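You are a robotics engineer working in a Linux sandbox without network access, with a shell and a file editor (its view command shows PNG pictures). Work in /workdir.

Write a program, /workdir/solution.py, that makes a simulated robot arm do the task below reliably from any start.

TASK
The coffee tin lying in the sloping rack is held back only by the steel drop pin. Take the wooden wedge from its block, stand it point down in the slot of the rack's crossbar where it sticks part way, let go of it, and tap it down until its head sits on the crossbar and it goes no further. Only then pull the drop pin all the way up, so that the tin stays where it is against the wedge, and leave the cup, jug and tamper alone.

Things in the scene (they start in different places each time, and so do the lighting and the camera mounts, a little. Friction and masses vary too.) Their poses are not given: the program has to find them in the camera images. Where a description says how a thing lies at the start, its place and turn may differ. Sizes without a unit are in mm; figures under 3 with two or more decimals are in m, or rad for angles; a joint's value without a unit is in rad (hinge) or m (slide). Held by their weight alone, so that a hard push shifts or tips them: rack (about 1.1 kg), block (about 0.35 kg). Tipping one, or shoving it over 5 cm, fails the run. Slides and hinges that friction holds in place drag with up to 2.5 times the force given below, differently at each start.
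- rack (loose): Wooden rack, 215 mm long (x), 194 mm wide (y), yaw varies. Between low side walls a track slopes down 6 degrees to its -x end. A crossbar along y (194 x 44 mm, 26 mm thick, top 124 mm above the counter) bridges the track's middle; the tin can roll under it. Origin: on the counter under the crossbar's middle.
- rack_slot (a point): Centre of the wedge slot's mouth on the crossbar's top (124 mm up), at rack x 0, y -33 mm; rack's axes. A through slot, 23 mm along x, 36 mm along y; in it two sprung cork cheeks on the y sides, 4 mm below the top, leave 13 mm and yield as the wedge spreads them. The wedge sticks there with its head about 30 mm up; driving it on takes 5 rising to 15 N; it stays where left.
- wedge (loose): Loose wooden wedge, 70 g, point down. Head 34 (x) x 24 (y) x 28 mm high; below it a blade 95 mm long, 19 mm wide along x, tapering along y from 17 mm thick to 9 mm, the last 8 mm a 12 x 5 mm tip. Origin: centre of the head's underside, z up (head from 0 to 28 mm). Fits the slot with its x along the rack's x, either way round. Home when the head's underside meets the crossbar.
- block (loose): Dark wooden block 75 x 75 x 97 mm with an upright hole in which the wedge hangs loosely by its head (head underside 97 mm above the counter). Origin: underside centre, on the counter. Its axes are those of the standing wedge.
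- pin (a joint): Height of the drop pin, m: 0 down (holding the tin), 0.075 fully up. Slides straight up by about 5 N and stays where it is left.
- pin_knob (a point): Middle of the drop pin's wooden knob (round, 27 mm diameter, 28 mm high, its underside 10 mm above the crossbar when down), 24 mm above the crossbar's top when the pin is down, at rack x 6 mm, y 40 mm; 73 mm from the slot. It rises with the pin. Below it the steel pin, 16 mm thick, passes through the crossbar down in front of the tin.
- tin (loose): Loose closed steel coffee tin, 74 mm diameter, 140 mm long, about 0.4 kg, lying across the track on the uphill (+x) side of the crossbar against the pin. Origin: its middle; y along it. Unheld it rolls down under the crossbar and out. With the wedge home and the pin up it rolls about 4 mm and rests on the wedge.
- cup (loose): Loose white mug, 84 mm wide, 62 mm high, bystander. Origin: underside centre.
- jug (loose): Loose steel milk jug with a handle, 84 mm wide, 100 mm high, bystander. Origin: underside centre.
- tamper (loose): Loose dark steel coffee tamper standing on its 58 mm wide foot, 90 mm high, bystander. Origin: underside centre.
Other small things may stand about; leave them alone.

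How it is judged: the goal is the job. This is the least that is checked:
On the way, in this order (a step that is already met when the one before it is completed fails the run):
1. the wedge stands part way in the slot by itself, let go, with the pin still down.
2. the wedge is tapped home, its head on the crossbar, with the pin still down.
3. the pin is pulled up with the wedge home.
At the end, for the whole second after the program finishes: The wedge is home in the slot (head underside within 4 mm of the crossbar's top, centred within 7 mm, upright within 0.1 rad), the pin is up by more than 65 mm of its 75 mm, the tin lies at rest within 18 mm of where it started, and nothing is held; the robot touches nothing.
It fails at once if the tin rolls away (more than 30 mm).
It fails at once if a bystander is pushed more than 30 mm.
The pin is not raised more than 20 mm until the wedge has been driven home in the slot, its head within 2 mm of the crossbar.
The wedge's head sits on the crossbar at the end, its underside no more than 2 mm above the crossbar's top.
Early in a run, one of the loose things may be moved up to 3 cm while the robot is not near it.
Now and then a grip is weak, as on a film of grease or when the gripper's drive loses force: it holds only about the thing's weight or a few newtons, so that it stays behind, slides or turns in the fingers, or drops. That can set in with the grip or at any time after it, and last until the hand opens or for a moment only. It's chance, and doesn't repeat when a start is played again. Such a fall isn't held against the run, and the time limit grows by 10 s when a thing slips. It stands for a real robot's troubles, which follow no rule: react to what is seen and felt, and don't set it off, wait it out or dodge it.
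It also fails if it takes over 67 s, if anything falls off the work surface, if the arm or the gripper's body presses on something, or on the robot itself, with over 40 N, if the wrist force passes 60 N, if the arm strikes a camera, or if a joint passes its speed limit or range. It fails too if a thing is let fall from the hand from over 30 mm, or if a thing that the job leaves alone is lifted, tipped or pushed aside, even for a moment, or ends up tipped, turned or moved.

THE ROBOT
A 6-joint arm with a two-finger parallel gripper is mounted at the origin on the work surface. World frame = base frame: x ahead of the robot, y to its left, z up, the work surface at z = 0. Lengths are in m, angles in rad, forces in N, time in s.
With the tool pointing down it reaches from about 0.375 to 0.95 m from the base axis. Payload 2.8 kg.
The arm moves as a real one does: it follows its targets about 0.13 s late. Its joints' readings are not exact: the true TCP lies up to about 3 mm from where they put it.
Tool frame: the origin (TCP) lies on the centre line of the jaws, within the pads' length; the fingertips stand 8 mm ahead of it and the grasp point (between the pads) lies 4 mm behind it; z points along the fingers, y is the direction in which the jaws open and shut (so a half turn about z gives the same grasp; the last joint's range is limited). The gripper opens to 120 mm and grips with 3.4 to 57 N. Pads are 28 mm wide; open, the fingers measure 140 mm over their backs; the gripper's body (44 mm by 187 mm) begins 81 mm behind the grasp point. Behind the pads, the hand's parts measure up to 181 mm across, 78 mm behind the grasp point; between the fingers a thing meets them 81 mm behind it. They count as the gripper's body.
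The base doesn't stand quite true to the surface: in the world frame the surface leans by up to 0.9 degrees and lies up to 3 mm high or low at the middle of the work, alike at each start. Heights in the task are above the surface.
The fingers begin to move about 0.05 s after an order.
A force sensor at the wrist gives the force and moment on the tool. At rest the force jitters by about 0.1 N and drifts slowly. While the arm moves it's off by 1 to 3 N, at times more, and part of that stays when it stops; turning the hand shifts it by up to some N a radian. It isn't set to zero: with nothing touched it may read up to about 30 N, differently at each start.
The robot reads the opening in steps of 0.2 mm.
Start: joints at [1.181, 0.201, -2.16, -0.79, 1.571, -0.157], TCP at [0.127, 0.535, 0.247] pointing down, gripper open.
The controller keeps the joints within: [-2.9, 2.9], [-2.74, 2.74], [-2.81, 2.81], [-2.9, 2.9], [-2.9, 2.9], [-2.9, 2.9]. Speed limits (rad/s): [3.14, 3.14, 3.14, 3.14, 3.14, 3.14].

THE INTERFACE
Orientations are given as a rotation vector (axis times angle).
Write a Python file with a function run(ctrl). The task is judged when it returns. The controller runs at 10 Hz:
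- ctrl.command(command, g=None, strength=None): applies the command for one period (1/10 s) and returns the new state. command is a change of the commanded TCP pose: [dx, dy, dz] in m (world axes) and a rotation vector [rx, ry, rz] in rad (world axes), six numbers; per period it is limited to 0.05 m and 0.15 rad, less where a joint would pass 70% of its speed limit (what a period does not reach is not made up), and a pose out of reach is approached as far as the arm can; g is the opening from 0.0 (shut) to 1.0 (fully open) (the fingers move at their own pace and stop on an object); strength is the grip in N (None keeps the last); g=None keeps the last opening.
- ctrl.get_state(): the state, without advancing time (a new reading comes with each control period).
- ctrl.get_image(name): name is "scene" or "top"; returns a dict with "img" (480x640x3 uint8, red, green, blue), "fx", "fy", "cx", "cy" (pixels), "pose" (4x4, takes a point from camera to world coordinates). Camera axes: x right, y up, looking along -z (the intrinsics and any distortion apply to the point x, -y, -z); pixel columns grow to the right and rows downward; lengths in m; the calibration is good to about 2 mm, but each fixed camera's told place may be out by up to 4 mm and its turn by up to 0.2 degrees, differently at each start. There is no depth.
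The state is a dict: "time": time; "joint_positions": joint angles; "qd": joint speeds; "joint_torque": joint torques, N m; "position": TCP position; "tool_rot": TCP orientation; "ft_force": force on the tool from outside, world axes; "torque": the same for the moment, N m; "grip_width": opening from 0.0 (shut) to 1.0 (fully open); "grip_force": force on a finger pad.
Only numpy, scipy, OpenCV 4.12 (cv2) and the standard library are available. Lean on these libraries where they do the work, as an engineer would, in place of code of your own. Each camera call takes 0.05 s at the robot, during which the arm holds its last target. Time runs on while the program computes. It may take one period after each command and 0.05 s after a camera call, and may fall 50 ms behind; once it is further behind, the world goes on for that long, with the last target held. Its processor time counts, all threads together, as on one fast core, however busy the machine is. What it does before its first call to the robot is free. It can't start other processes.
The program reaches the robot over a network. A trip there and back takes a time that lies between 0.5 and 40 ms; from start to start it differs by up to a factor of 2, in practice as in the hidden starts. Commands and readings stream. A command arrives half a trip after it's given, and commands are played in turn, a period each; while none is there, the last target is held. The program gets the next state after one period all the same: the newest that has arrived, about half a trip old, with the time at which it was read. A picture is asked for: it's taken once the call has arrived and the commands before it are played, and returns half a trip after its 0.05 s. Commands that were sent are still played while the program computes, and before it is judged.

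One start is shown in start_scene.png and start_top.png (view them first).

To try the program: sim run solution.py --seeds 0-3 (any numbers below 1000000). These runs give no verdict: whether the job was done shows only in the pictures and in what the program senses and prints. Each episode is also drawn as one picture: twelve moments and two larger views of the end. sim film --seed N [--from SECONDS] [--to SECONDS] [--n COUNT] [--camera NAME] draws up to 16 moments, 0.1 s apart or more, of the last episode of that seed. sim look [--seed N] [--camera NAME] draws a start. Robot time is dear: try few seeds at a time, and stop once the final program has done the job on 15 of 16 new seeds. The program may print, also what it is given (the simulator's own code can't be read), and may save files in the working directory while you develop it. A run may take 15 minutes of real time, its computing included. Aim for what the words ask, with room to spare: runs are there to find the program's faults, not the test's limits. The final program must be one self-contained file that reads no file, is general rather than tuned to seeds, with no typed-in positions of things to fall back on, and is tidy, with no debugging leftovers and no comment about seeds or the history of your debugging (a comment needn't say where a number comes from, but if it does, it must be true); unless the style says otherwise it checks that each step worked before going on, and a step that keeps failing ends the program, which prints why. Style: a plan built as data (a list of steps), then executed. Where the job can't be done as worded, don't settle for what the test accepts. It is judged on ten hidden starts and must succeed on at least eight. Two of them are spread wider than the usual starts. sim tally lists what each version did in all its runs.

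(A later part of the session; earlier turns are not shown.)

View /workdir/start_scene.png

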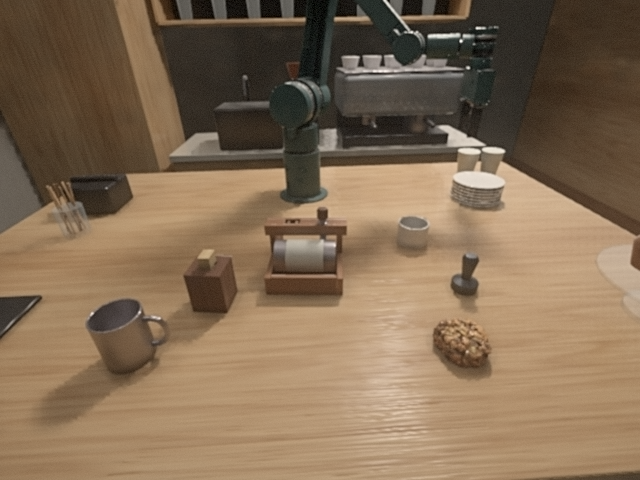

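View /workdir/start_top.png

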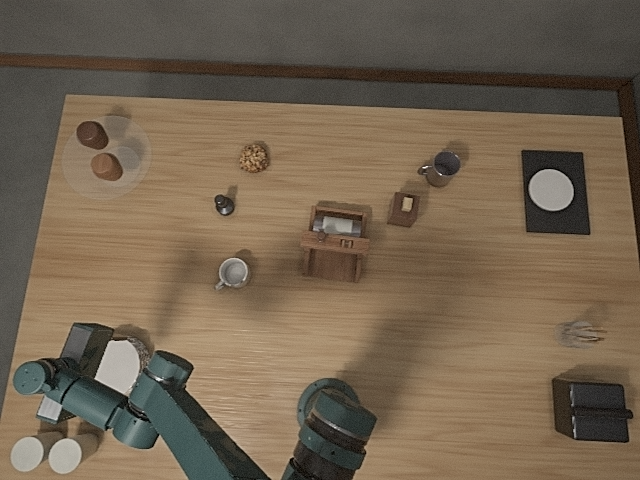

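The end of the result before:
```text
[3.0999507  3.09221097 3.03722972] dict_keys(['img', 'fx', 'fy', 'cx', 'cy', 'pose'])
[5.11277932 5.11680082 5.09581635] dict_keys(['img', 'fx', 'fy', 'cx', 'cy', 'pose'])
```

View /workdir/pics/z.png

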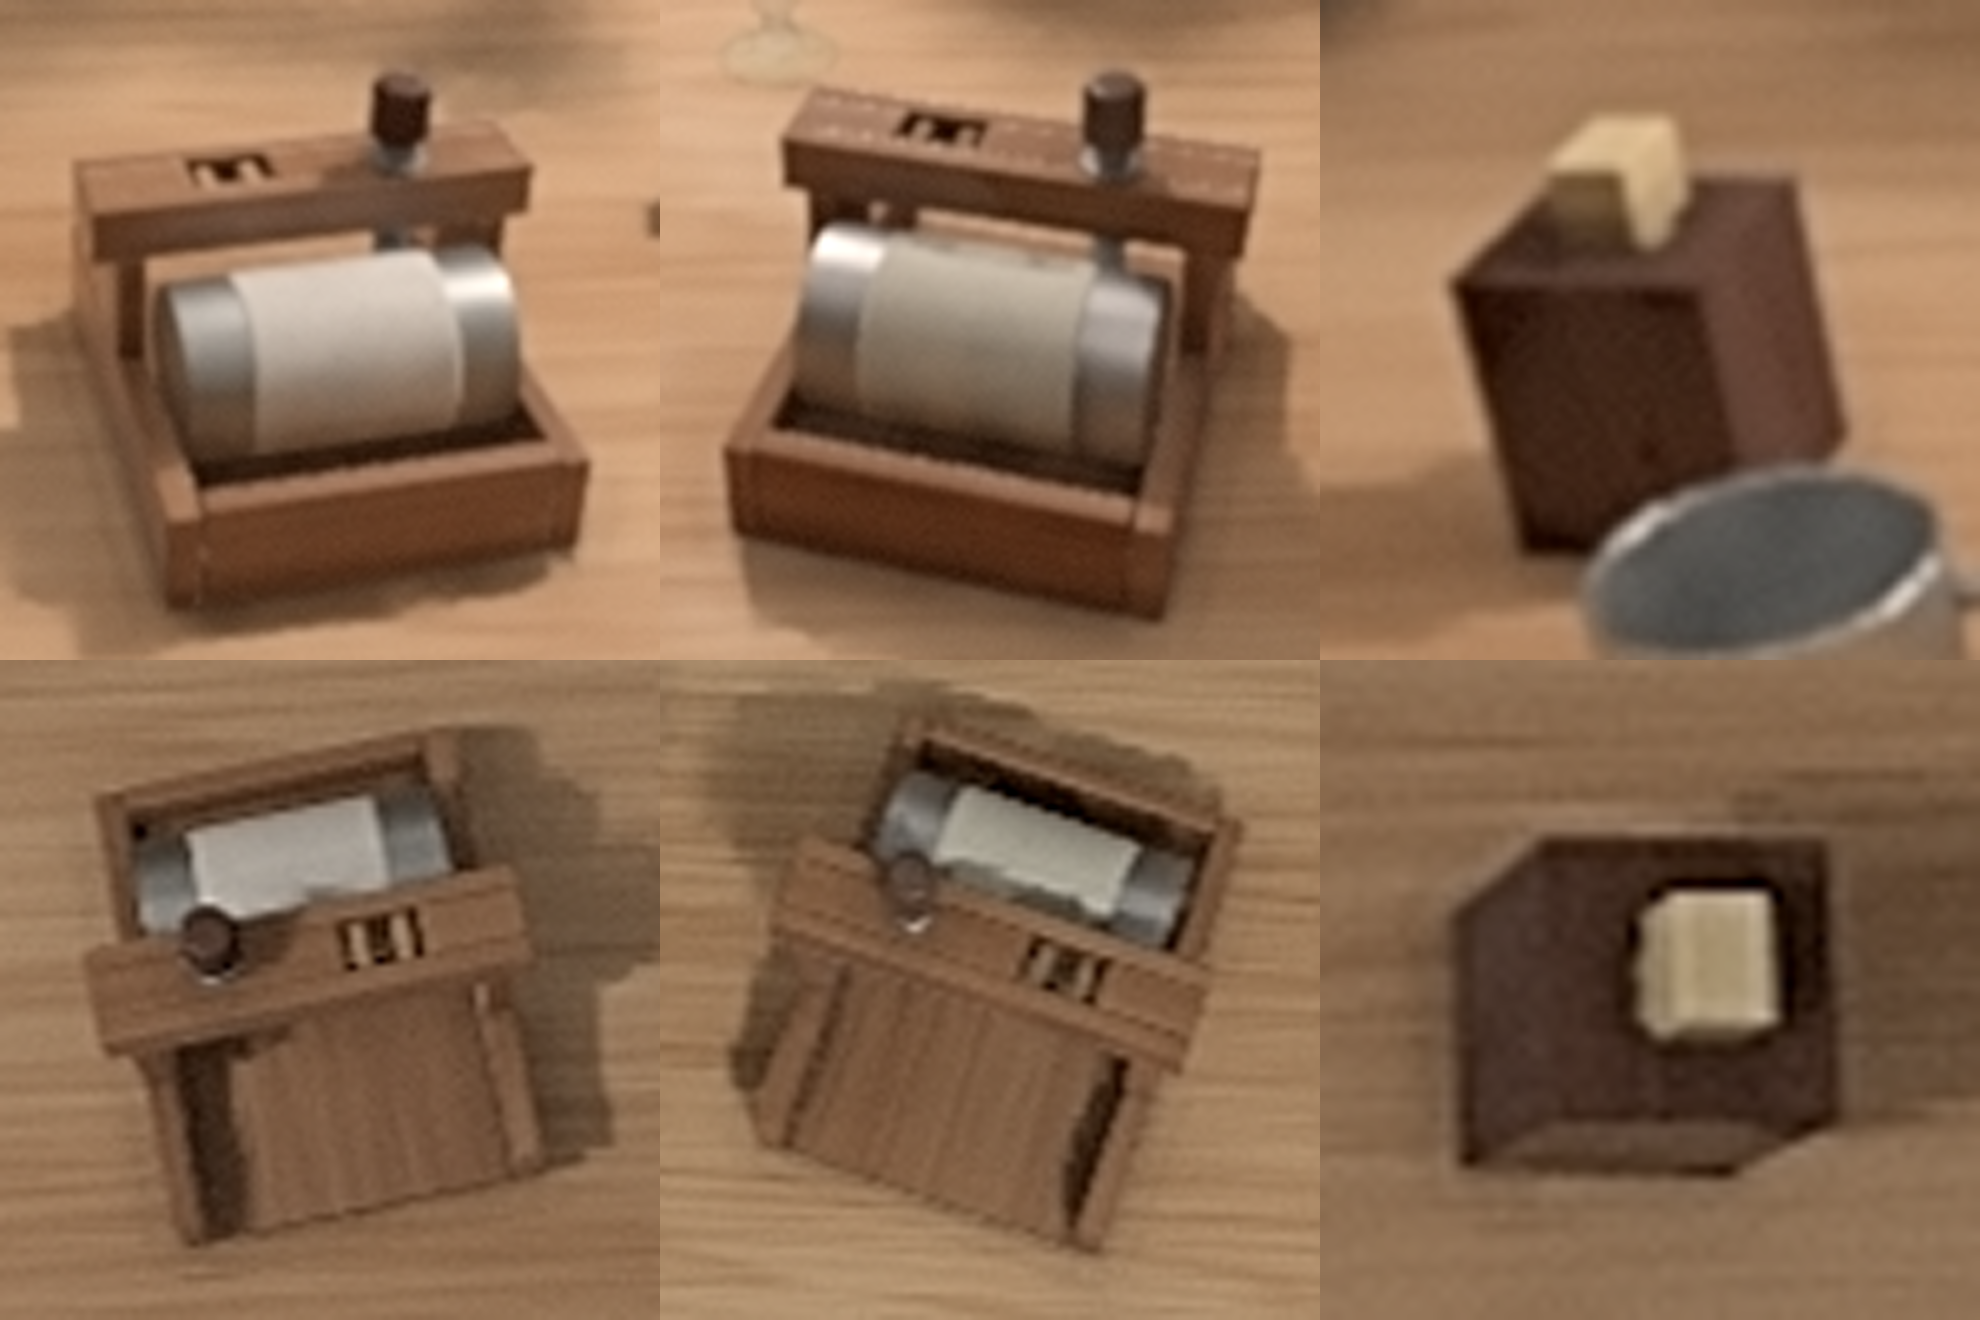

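```bash
cd /workdir; cat > dev/t.py <<'E'
import pickle,cv2,numpy as np
np.set_printoptions(precision=1,suppress=True)
d=pickle.load(open("data/s9.pkl","rb"))
def ray(n,u,v):
    c=d[n][0]
    if n=='scene': u,v=292+(u+.5)/5-.5,219+(v+.5)/5-.5
    else: u,v=248+(u+.5)/6.6-.5,167+(v-660+.5)/6.6-.5
    r=c['pose'][:3,:3]@[(u-c['cx'])/c['fx'],-(v-c['cy'])/c['fy'],-1]; return c['pose'][:3,3],r/np.linalg.norm(r)
def tri(a,b):
    (o,r),(p,s)=ray('scene',*a),ray('top',*b); t=np.linalg.lstsq(np.c_[r,-s],p-o,rcond=None)[0]; return (o+r*t[0]+p+s*t[1])*500
A,B,C=tri((92,220),(510,868)),tri((532,165),(82,950)),tri((75,162),(530,940))
print(A,B,C,np.linalg.norm(A-B))
ey=(B-A);ey[2]=0;ey/=np.linalg.norm(ey);ex=np.cross(ey,[0,0,1]);O=(A+B)/2-22*ex-[0,0,124];R=np.array([ex,ey,[0,0,1]]);print(O)
for a,b in [((165,522),(455,728)),((590,460),(95,797)),((232,275),(375,800)),((402,85),(210,930))]: print(R@(tri(a,b)-O))
def pl(n,uv,ax,val):
    o,r=ray(n,*uv);o=R@(o*1000-O);r=R@r;print(n,uv,o+r*(val-o[ax])/r[ax])
pl('scene',(168,608),2,0);pl('scene',(575,545),2,0);pl('top',(540,1168),2,0);pl('top',(185,1245),2,0)
pl('scene',(198,490),2,50);pl('scene',(545,442),2,50);pl('scene',(122,355),1,-86);pl('scene',(145,355),1,-74);pl('scene',(78,320),1,-86)
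for p in [(337,922),(415,908),(425,955),(345,968)]: pl('top',p,2,124)
for p in [(190,860),(380,830)]: pl('top',p,2,96)
pl('top',(535,1145),1,-86);pl('top',(500,1015),1,-86)
def L(i,n): return np.mean([d['img'] for d in pickle.load(open(f"data/s{i}.pkl","rb"))[n]],0).astype(np.uint8)
def C(i,n,x,y,r): return cv2.resize(L(i,n)[y-r:y+r,x-r:x+r],(660,660),interpolation=cv2.INTER_CUBIC)
a=np.hstack([C(1,'scene',392,280,66),C(14,'scene',382,295,66),C(4,'scene',295,290,66)])
b=np.hstack([C(1,'top',272,217,50),C(14,'top',282,188,50),C(7,'top',328,258,50)])
cv2.imwrite("pics/z.png",np.vstack([a,b])[...,::-1])
E
python3 dev/t.py
```

View /workdir/pics/z.png

```text
[623.7  26.1 122. ] [592.9 214.  124.9] [588.1  19.3 129. ] 190.3785919457033
[586.6 116.5  -0.5]
[120.2 -88.   48.7]
[120.5  84.1  48.6]
[ 66.2 -45.6 117.9]
[  7.9  38.2 162.5]
scene (168, 608) [114.8 -84.7   0. ]
scene (575, 545) [115.3  85.6   0. ]
top (540, 1168) [-87.4 -86.8   0. ]
top (185, 1245) [-89.6  85.3   0. ]
scene (198, 490) [107.  -71.4  50. ]
scene (545, 442) [108.2  69.9  50. ]
scene (122, 355) [ 32.1 -86.   61.5]
scene (145, 355) [ 21.6 -74.   52.2]
scene (78, 320) [-82.5 -86.    0.6]
top (337, 922) [ 12.8 -15.1 124. ]
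top (415, 908) [ 12.1 -49.9 124. ]
top (425, 955) [ -9.8 -49.9 124. ]
top (345, 968) [ -8.5 -14.5 124. ]
top (190, 860) [63.9 44.1 96. ]
top (380, 830) [ 60.5 -42.6  96. ]
top (535, 1145) [-78.7 -86.   12.7]
top (500, 1015) [  1.9 -86.  -42.6]
```

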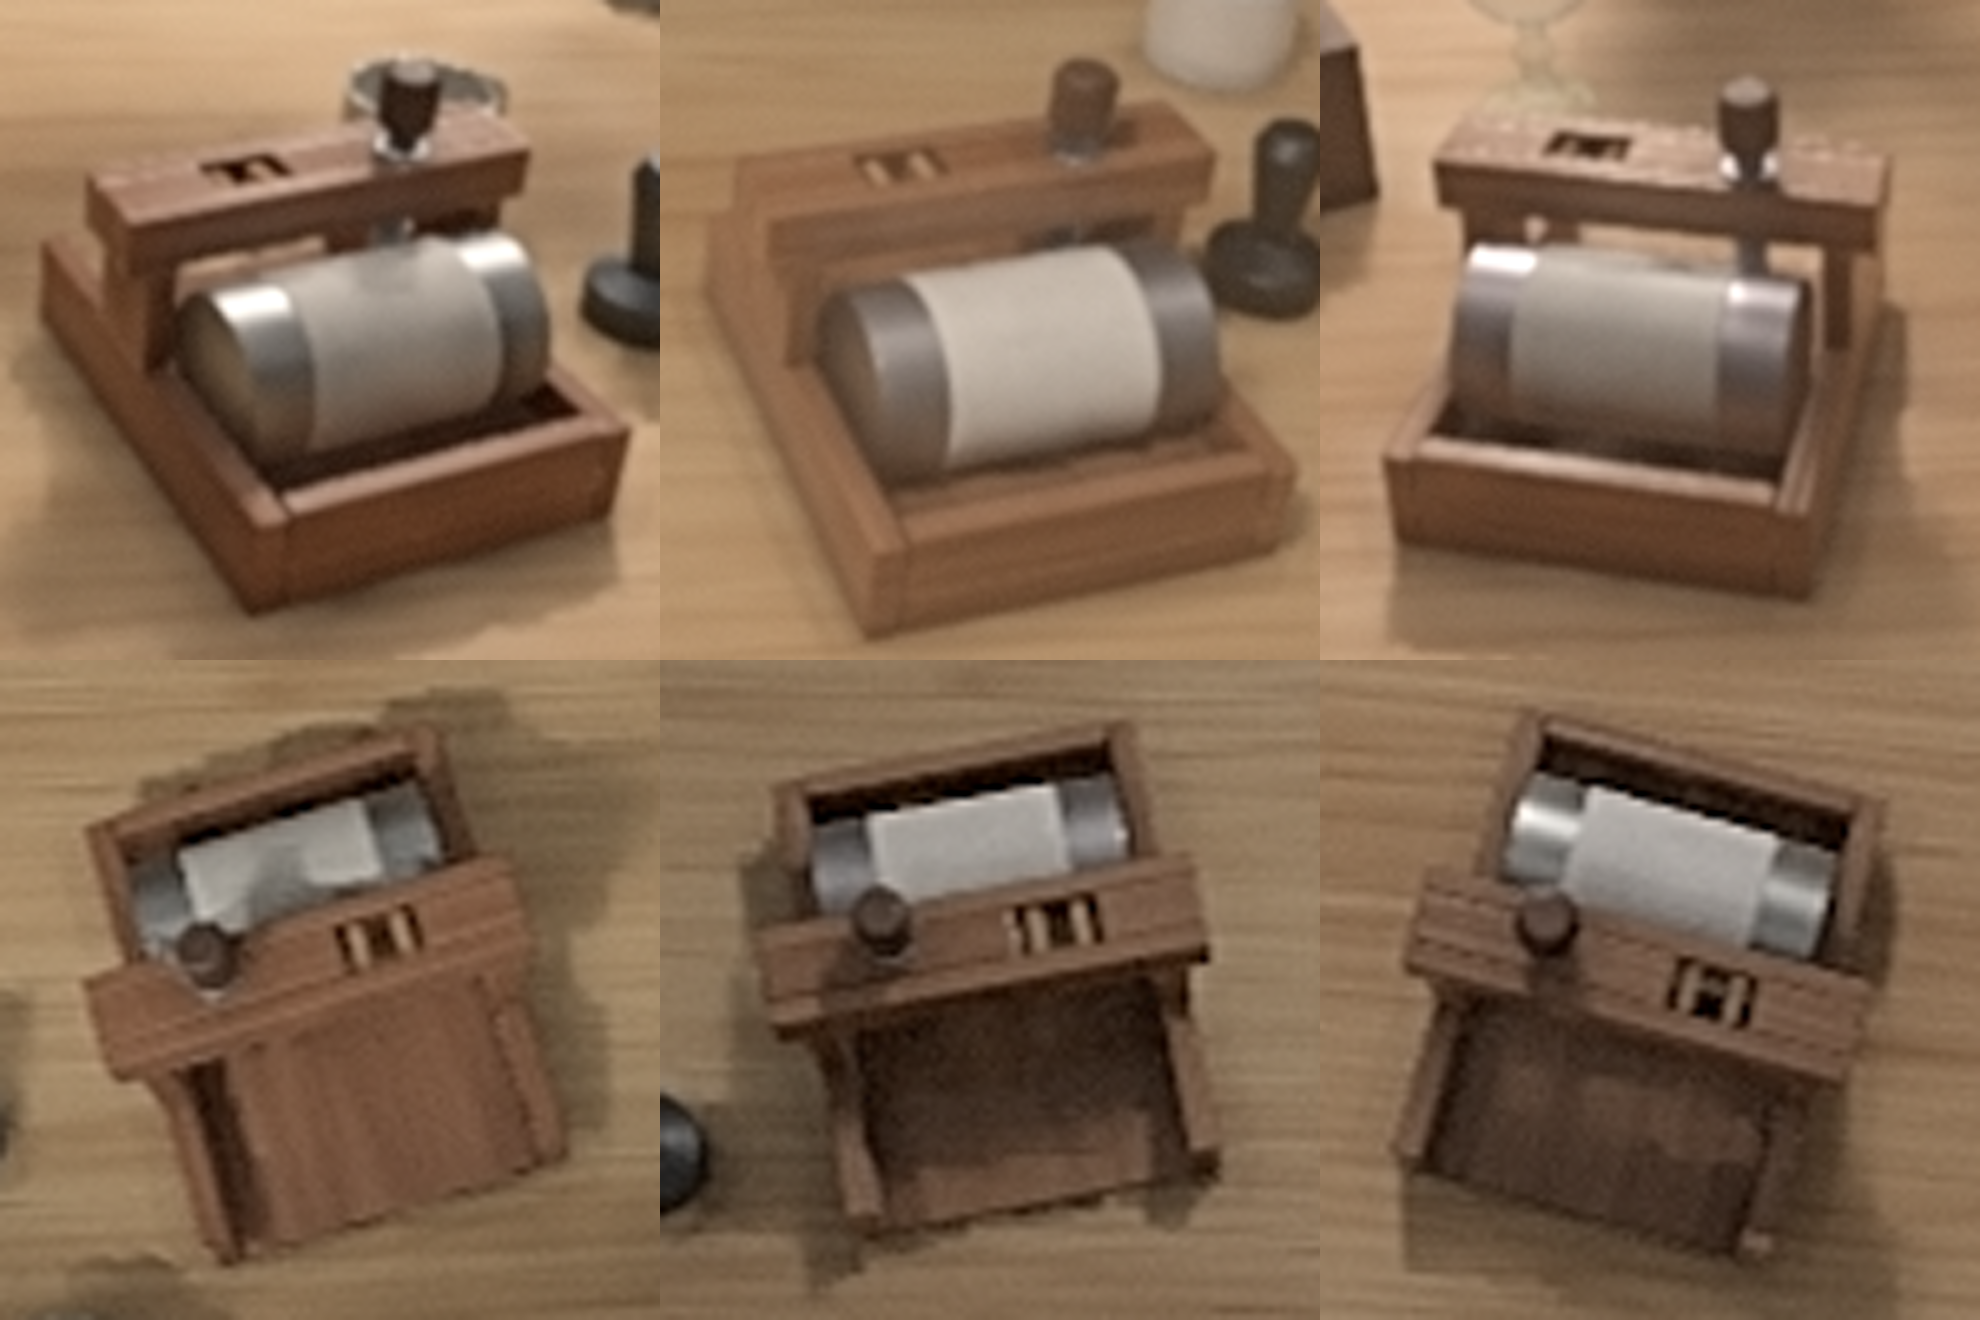

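```bash
cd /workdir; cat > dev/vis.py <<'E'
from dataclasses import dataclass
from typing import Callable

import cv2
import numpy as np
from scipy import ndimage
from scipy.spatial.transform import Rotation

cv2.setNumThreads(1)

MM = 1e-3
UP = np.array([0.0, 0.0, 1.0])

BAR_TOP = 124 * MM
BAR_WIDTH = 44 * MM
SLOT = np.array([0, -33, 124]) * MM
KNOB = np.array([6, 40, 148]) * MM
KNOB_WIDTH = 27 * MM
PIN_TRAVEL = 75 * MM
BLOCK_TOP = 97 * MM
HEAD_LENGTH, HEAD_WIDTH, HEAD_HEIGHT = 34 * MM, 24 * MM, 28 * MM
BLADE = 95 * MM


class StepFailed(Exception):
    """A step's check did not pass. `resume` names the step to go back to, if not the same."""

    def __init__(self, why, resume=None):
        super().__init__(why)
        self.resume = resume


# ---------------------------------------------------------------- geometry

@dataclass
class Pose:
    p: np.ndarray
    R: np.ndarray

    def __call__(self, points):
        return np.asarray(points) @ self.R.T + self.p

    def __mul__(self, other):
        return Pose(self(other.p), self.R @ other.R)

    def inverse(self):
        return Pose(-self.R.T @ self.p, self.R.T)

    def shifted(self, offset):
        return Pose(self.p + offset, self.R)

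    @property
    def yaw(self):
        return np.arctan2(self.R[1, 0], self.R[0, 0])

    @property
    def tilt(self):
        return np.arccos(np.clip(self.R[2, 2], -1, 1))


def turn(rotvec):
    return Rotation.from_rotvec(rotvec).as_matrix()


def turn_between(R_from, R_to):
    return Rotation.from_matrix(R_to @ R_from.T).as_rotvec()


def unit(v):
    return v / np.maximum(np.linalg.norm(v, axis=-1, keepdims=True), 1e-12)


def grid(*axes):
    return np.stack(np.meshgrid(*axes, indexing="ij"), axis=-1)


class Solid:
    """Convex solid between two polygons with matching corners, given in mm."""

    def __init__(self, lower, upper):
        n = len(lower)
        corners = np.vstack([lower, upper]) * MM
        faces = [(i, (i + 1) % n, n + i) for i in range(n)] + [(0, 1, 2), (n, n + 1, n + 2)]
        a, b, c = corners[np.array(faces).T]
        normals = unit(np.cross(b - a, c - a))
        self.normals = normals * np.sign(np.sum(normals * (a - corners.mean(0)), 1))[:, None]
        self.levels = np.sum(self.normals * a, 1)
        edges = np.array([edge for i, j, _ in faces[:n] for edge in
                          ((i, j, i, n), (n + i, n + j, i, n + 1), (j, n + j, i, j))])
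        self.starts, self.ends = corners[edges[:, 0]], corners[edges[:, 1]]
        self.sides = edges[:, 2:]
        self.sharp = np.prod(self.normals[self.sides], axis=1).sum(1) < 0.6

    def outline(self, eye, spacing):
        """Points and directions along the creases and the silhouette that face the eye."""
        facing = (self.normals @ eye > self.levels)[self.sides].sum(1)
        shown = (facing == 1) | ((facing == 2) & self.sharp)
        starts, spans = self.starts[shown], (self.ends - self.starts)[shown]
        counts = np.ceil(np.linalg.norm(spans, axis=1) / spacing).astype(int)
        edge = np.repeat(np.arange(len(counts)), counts)
        share = np.concatenate([(np.arange(k) + 0.5) / k for k in counts])
        return starts[edge] + share[:, None] * spans[edge], unit(spans)[edge]

    def hides(self, eye, points):
        """Whether the line of sight to each point runs through the solid."""
        room = self.levels - 0.2 * MM - points @ self.normals.T
        rate = (eye - points) @ self.normals.T + 1e-12
        enter = np.where(rate < 0, room / rate, 0).max(1)
        leave = np.where(rate > 0, room / rate, 1).min(1)
        return enter < leave


def rectangle(x, y, z):
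    return [(x[0], y[0], z), (x[1], y[0], z), (x[1], y[1], z), (x[0], y[1], z)]


def box(x, y, z):
    return Solid(rectangle(x, y, z[0]), rectangle(x, y, z[1]))


def cylinder(start, end, radius):
    """Cylinder whose axis is square to x."""
    side = np.cross(unit(np.subtract(end, start)), (1, 0, 0))
    angle = np.linspace(0, 2 * np.pi, 16, endpoint=False)[:, None]
    rim = radius * (np.cos(angle) * (1, 0, 0) + np.sin(angle) * side)
    return Solid(rim + start, rim + end)


FRAME_SHAPE = [
    box((-22, 22), (-97, 97), (98, 124)),         # crossbar
    box((-11.5, 11.5), (-51, -15), (123, 124)),   # rim of the slot
    box((-95, 120), (-87, -73), (0, 49)),         # side walls
    box((-95, 120), (73, 87), (0, 49)),
    box((108, 120), (-75, 75), (0, 49)),          # end wall
    box((-16, 16), (-87, -73), (48, 99)),         # posts
    box((-16, 16), (73, 87), (48, 99)),
]
TIN_SHAPE = [cylinder((51, -70, 60), (51, 70, 60), 37)]
KNOB_SHAPE = [cylinder((6, 40, 134), (6, 40, 162), 13.5)]
RACK_SHAPE = FRAME_SHAPE + TIN_SHAPE + KNOB_SHAPE
HEAD_SHAPE = [box((-17, 17), (-12, 12), (0, 28))]
WEDGE_SHAPE = HEAD_SHAPE + [
    Solid(rectangle((-9.5, 9.5), (-4.5, 4.5), -87), rectangle((-9.5, 9.5), (-8.5, 8.5), 1)),
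    box((-6, 6), (-2.5, 2.5), (-95, -86)),
]
BLOCK_SHAPE = [box((-37.5, 37.5), (-37.5, 37.5), (0, 97))]
HEAD_ON_BLOCK = [box((-17, 17), (-12, 12), (97, 125))]


# ---------------------------------------------------------------- vision

def sample(image, uv):
    """Bilinear lookup of an image at an array of pixel positions."""
    maps = uv.reshape(-1, uv.shape[-2], 2).astype(np.float32)
    values = cv2.remap(image, maps, None, cv2.INTER_LINEAR, borderMode=cv2.BORDER_REPLICATE)
    return values.reshape(uv.shape[:-1] + image.shape[2:])


class View:
    """One camera's picture, averaged over some shots, with its calibration."""

    def __init__(self, shots, shift):
        shot = shots[0]
        self.camera = Pose(shot["pose"][:3, 3], shot["pose"][:3, :3] * (1, -1, -1))
        self.focal = np.array([shot["fx"], shot["fy"]])
        self.centre = np.array([shot["cx"], shot["cy"]]) + shift
        self.rgb = sum(s["img"].astype(np.float32) for s in shots) / (255 * len(shots))
        # Log brightness, redness and yellowness: the last two hardly change in a shadow.
        mix = np.float32([[0.3, 0.5, 0.2], [3, -3, 0], [0, 1.5, -1.5]])
        self.colour = cv2.transform(cv2.log(cv2.GaussianBlur(self.rgb, (3, 3), 0.6) + 0.25), mix)

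    def project(self, points):
        local = (points - self.camera.p) @ self.camera.R
        return local[..., :2] / local[..., 2:] * self.focal + self.centre

    def edges(self, shape, pose, screens=(), spacing=6 * MM):
        """Visible edge points of a shape and their directions; screens are (shape, pose) pairs."""
        eye = pose.inverse()(self.camera.p)
        points, along = map(np.vstack, zip(*(s.outline(eye, spacing) for s in shape)))
        points, along = pose(points), along @ pose.R.T
        for solids, where in [(shape, pose), *screens]:
            back = where.inverse()
            eye, local = back(self.camera.p), back(points)
            seen = ~np.any([s.hides(eye, local) for s in solids], axis=0)
            points, along = points[seen], along[seen]
        return points, unit(self.project(points + MM * along) - self.project(points))[:, ::-1] * (1, -1)

    def contrast(self, uv, normal, reach):
        """Colour step across edges at uv, squashed to between 0 and 1."""
        step = sample(self.colour, uv + reach * normal) - sample(self.colour, uv - reach * normal)
        power = np.einsum("...i,...i", step, step)
        return power / (power + 0.15 ** 2)

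    def nearest_edges(self, uv, normal, reach):
        """Distance in pixels along each normal to the picture's edge, and a weight for it."""
        steps = np.arange(-reach - 1, reach + 1.01, 0.25)
        line = uv[:, None] + steps[:, None] * normal[:, None]
        along = (normal[:, ::-1] * (1, -1))[:, None]
        profile = sum(sample(self.colour, line + k * along) for k in (-1, 0, 1)) / 3
        slope = np.linalg.norm(profile[:, 6:] - profile[:, :-6], axis=2)
        before, at, after, steps = slope[:, :-2], slope[:, 1:-1], slope[:, 2:], steps[4:-4]
        peaks = at * ((at >= before) & (at > after))
        best = np.arange(len(uv)), np.argmax(peaks * np.exp(-(steps / reach) ** 2), axis=1)
        bend = np.minimum(before[best] - 2 * at[best] + after[best], -1e-9)
        fine = np.clip((before[best] - after[best]) / (2 * bend), -0.5, 0.5)
        return steps[best[1]] + 0.25 * fine, peaks[best] ** 2 / (peaks[best] ** 2 + 0.1 ** 2)


def match(views, shape, pose, offsets, screens=(), reach=1.0, spacing=6 * MM):
    """How well a shape's edges show, from 0 to 1, for each of several offsets of its pose."""
    found = []
    for view in views:
        points, normal = view.edges(shape, pose, screens, spacing)
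        if len(points):
            uv = view.project(points + np.reshape(offsets, (-1, 1, 3)))
            found.append(view.contrast(uv, normal, reach))
    return np.hstack(found).mean(1) if found else np.zeros(np.size(offsets) // 3)


def search(views, shape, poses, offsets, **options):
    """The best offset of each of the poses, as (score, pose) pairs, best first."""
    offsets = np.reshape(offsets, (-1, 3))
    results = []
    for pose in poses:
        scores = match(views, shape, pose, offsets, **options)
        results.append((scores.max(), pose.shifted(offsets[scores.argmax()])))
    return sorted(results, key=lambda result: -result[0])


@dataclass
class Fit:
    pose: Pose
    score: float
    shifts: np.ndarray


STANDING = (0.02, 0.02, 0.004, 0.003, 0.003, 0.2)


def fit(views, shape, start, screens=(), freedom=STANDING, slack=0.3, reaches=(4, 3, 2, 1.5, 1.5)):
    """Pull a shape's edges onto those in the pictures, by robust least squares.

    `freedom` is the spread of the pose about `start` (place, then turn, in world axes), and
    `slack` that of a shift of each picture, in pixels, which takes up calibration error.
    """
    spread = np.r_[freedom, [slack] * (2 * len(views))]
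    x, pose = np.zeros(len(spread)), start
    for reach in reaches:
        rows, gaps, weights = [np.zeros((0, len(x)))], [[]], [[]]
        for i, view in enumerate(views):
            points, normal = view.edges(shape, pose, screens)
            if not len(points):
                continue
            uv, own = view.project(points), slice(6 + 2 * i, 8 + 2 * i)
            gap, weight = view.nearest_edges(uv + x[own], normal, reach)
            row = np.zeros((len(uv), len(x)))
            for k, motion in enumerate([*np.eye(3), *np.cross(np.eye(3)[:, None], points - pose.p)]):
                row[:, k] = np.sum((view.project(points + MM * motion) - uv) * normal, 1) / MM
            row[:, own] = normal
            rows.append(row)
            gaps.append(gap)
            weights.append(weight)
        J, gap, weight = np.vstack(rows), np.concatenate(gaps), np.concatenate(weights)
        step = np.zeros(len(x))
        for _ in range(4):
            w = weight / (1 + ((gap - J @ step) / (0.3 * reach)) ** 2) / 0.7 ** 2
            step = np.linalg.solve((J.T * w) @ J + np.diag(spread ** -2.0),
                                   (J.T * w) @ gap - x / spread ** 2)
        x = x + step
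        pose = Pose(start.p + x[:3], turn(x[3:6]) @ start.R)
    return Fit(pose, match(views, shape, pose, np.zeros(3), screens)[0], x[6:].reshape(-1, 2))


def likely_places(views, evidence, count):
    """Places within the arm's reach where `evidence(view, places)`, over all views, peaks."""
    places = grid(np.arange(0.1, 1.0, 0.008), np.arange(-0.8, 0.8, 0.008), [0.0])[:, :, 0]
    total = sum(evidence(view, places) for view in views)
    radius = np.linalg.norm(places, axis=2)
    peaks = (total == ndimage.maximum_filter(total, 9)) & (radius > 0.3) & (radius < 0.98)
    return places[peaks][np.argsort(-total[peaks])[:count]]


def rack_evidence(view, places):
    """Wood redder than the counter, over an area, with the grey of the tin beside it."""
    colour = sample(view.colour, view.project(places + 0.07 * UP))
    redness = colour[..., 1] - np.median(colour[..., 1])
    red = cv2.blur(np.clip(redness / 0.15 - 0.3, 0, 1), (23, 23))
    grey = cv2.blur(np.clip(-redness / 0.2 - 0.5, 0, 1), (29, 29))
    return red * np.minimum(grey, 0.05)


def block_evidence(view, places):
    """The pale head of the wedge in the middle of the block's dark top."""
    head = sample(view.colour, view.project(places + (BLOCK_TOP + HEAD_HEIGHT - 4 * MM) * UP))[..., 0]
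    top = sample(view.colour, view.project(places + BLOCK_TOP * UP))[..., 0]
    radius = np.linalg.norm(grid(range(-4, 5), range(-4, 5)), axis=2)
    return head - ndimage.percentile_filter(top, 60, footprint=np.abs(radius - 3.5) < 0.6)


def find_rack(views):
    near = np.arange(-48, 49, 8) * MM
    place = likely_places(views, rack_evidence, 1)[0]
    poses = [Pose(place, turn(yaw * UP)) for yaw in np.radians(np.arange(-180, 180, 8))]
    guesses = search(views, RACK_SHAPE, poses, grid(near, near, [0.0]), reach=2.0, spacing=25 * MM)
    fits = [fit(views, FRAME_SHAPE + KNOB_SHAPE, pose, [(TIN_SHAPE, pose)], slack=1.2)
            for _, pose in guesses[:3]]
    return max(fits, key=lambda f: f.score)


def find_block(views, rack):
    near = np.arange(-12, 13, 4) * MM
    places = [p for p in likely_places(views, block_evidence, 8) if np.linalg.norm(p - rack.p) > 0.11]
    poses = [Pose(p, turn(yaw * UP)) for p in places[:3] for yaw in np.radians(np.arange(0, 90, 10))]
    guesses = search(views, BLOCK_SHAPE + HEAD_ON_BLOCK, poses, grid(near, near, [0.0]), reach=1.5)
    best = guesses[0][1]
    fits = [fit(views, BLOCK_SHAPE + HEAD_ON_BLOCK, Pose(best.p, best.R @ turn(quarter * UP)))
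            for quarter in (0, np.pi / 2)]
    return fits
E
cat > dev/tv.py <<'E'
import sys,pickle,time; sys.path.insert(0,'dev')
from vis import *
np.set_printoptions(precision=1,suppress=True,linewidth=200)
def draw(v,shape,pose,c,r,scr=(),S=400):
    uv0=np.round(v.project(pose(c))).astype(int)-r
    im=cv2.warpAffine((v.rgb*255).astype(np.uint8),np.array([[S/2/r,0,-uv0[0]*S/2/r],[0,S/2/r,-uv0[1]*S/2/r]]),(S,S),flags=cv2.INTER_CUBIC)
    for q in (v.project(v.edges(shape,pose,scr,3*MM)[0])-uv0)*S/2/r: cv2.circle(im,tuple(np.round(q).astype(int).tolist()),1,(0,255,0),-1)
    return im
if __name__=="__main__":
  T=[]
  for i in range(16):
    d=pickle.load(open(f"data/s{i}.pkl","rb")); t0=time.process_time()
    V=[View(d[n][:2],0) for n in d]; t1=time.process_time()
    r=find_rack(V); t2=time.process_time()
    for v,s in zip(V,r.shifts): v.centre+=s
    bs=find_block(V,r.pose); t3=time.process_time(); b=max(bs,key=lambda f:f.score)
    hs=[match(V,HEAD_ON_BLOCK,f.pose,np.zeros(3),reach=0.3)[0] for f in bs]
    print(i,r.pose.p*1e3,"%.1f %.2f"%(np.degrees(r.pose.yaw),r.score),np.degrees(r.pose.R[:2,2]),r.shifts.ravel(),(likely_places(V,rack_evidence,1)[0]-r.pose.p)[:2]*1e3,'|',b.pose.p*1e3,"%.1f"%np.degrees(b.pose.yaw),np.array([f.score for f in bs])*100,np.array(hs)*100,"%.2f %.2f %.2f"%(t1-t0,t2-t1,t3-t2))
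    T.append(np.hstack([draw(V[0],RACK_SHAPE,r.pose,[.03,0,.06],66),draw(V[1],RACK_SHAPE,r.pose,[0,0,.06],50)]+[draw(v,BLOCK_SHAPE+HEAD_ON_BLOCK,b.pose,[0,0,.07],k) for v,k in zip(V,(36,26))]))
  cv2.imwrite("pics/z.png",np.vstack([T[k] for k in (1,7,12,14)])[...,::-1])
E
OMP_NUM_THREADS=1 python3 dev/tv.py
```

View /workdir/pics/z.png

```text
0 [571.9  -3.4   0.4] -16.6 0.37 [-0.   0.1] [-0.5 -1.6 -0.2 -1. ] [-31.9  11.4] | [ 496.4 -336.3    0.5] 20.0 [63.5 55.6] [34.8  9.9] 0.03 0.36 0.08
1 [583.9 192.   -5.3] 15.2 0.41 [ 0.1 -0. ] [ 0.2 -0.2 -2.   1.1] [-27.9 -16. ] | [ 605.5 -245.    -5.1] 1.7 [57.3 50.6] [29.5 11.1] 0.02 0.38 0.09
2 [610.3  81.9  -7.1] -14.1 0.49 [-0.1  0.2] [-0.2 -0.8  0.  -3.1] [-54.3   6.1] | [ 381.3 -185.6   -6.1] 17.3 [64.9 57.3] [34.   9.1] 0.01 0.37 0.09
3 [547.2 141.6  -4.8] 2.4 0.44 [-0.1  0.2] [ 0.6  0.   0.2 -1.4] [-47.2   2.4] | [ 513.6 -261.7   -3.1] 155.0 [50.4 55.8] [12.  26.3] 0.01 0.37 0.09
4 [589.7   4.5  -0.5] -14.6 0.39 [0.  0.1] [-0.1 -0.7  0.8  1. ] [-25.7   3.5] | [ 400.3 -207.3   -0.4] 26.3 [60.9 51.8] [30.6  6.3] 0.00 0.36 0.09
5 [566.9  35.1  -4.7] -7.6 0.49 [-0.1  0.1] [ 0.1 -1.1 -0.3 -0.4] [-26.9   4.9] | [ 502.2 -428.2   -3.9] 3.1 [68.3 61.9] [25.1  9.8] 0.00 0.36 0.08
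6 [544.2  61.   -3.6] -4.3 0.47 [0.  0.2] [ 0.1 -0.5  0.5  0. ] [-36.2   3. ] | [ 440.  -255.5   -2.2] 168.9 [51.2 58.4] [ 6.8 24.8] 0.01 0.37 0.08
7 [445.5  44.3  -2.1] -9.3 0.49 [0.  0.3] [ 0.  -0.5  0.7 -0.3] [-57.5   3.7] | [ 534.2 -222.8   -1.4] 157.0 [49.1 53.3] [12.  23.4] 0.01 0.36 0.09
8 [441.4  96.8  -3.9] 10.0 0.43 [-0.1  0.2] [-0.1  0.1  0.5  0.5] [-37.4  -0.8] | [ 422.3 -386.1   -1.1] 143.5 [62.7 66.6] [15.6 27.3] 0.00 0.37 0.09
9 [581.6 117.1  -6.9] 9.3 0.37 [0.3 0.2] [-0.2 -2.1  0.7  0.3] [-41.6  -5.1] | [ 449.3 -335.2   -3.4] -2.5 [63.8 58.1] [35.4 15.4] 0.01 0.42 0.09
10 [539.4   8.4  -2.2] -12.5 0.39 [ 0.1 -0. ] [ 0.3 -0.7  0.8  0.7] [-31.4  -0.4] | [ 476.3 -172.6   -3.2] 30.0 [59.1 51.1] [29.4  5.7] 0.01 0.37 0.08
11 [607.5  52.   -5.6] -16.0 0.47 [0.  0.3] [-0.4 -1.1 -0.1  0.3] [-27.5   4. ] | [ 453.3 -259.6   -3.8] 146.4 [56.9 62.5] [13.8 34. ] 0.00 0.38 0.09
12 [588.7  10.6  -6.2] -11.1 0.52 [-0.2  0.2] [-0.4  0.1  0.2 -1.3] [-24.7  -2.6] | [ 526.5 -281.    -5.3] 130.8 [51.8 61.4] [ 6.3 35.6] 0.00 0.38 0.08
13 [596.2   7.6  -5.1] -8.2 0.42 [-0.1  0.3] [-1.5 -0.7  0.4 -2.8] [-48.2   0.4] | [ 457.5 -153.    -5.4] -4.2 [57.8 52.8] [27.3 11.5] 0.01 0.36 0.09
14 [645.3 157.1  -4.2] 12.5 0.40 [-0.   0.1] [ 0.  -0.  -1.  -0.2] [-33.3 -13.1] | [ 622.2 -197.    -3.1] 44.7 [55.2 48.8] [19.4  6.3] 0.00 0.39 0.09
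15 [506.8  76.9  -4.2] -15.7 0.41 [0.1 0.2] [-1.4  0.3  0.3 -1.2] [-54.8   3.1] | [ 423.2 -215.4   -4.4] -1.4 [62.4 57.2] [21.1  7.9] 0.01 0.36 0.09
```

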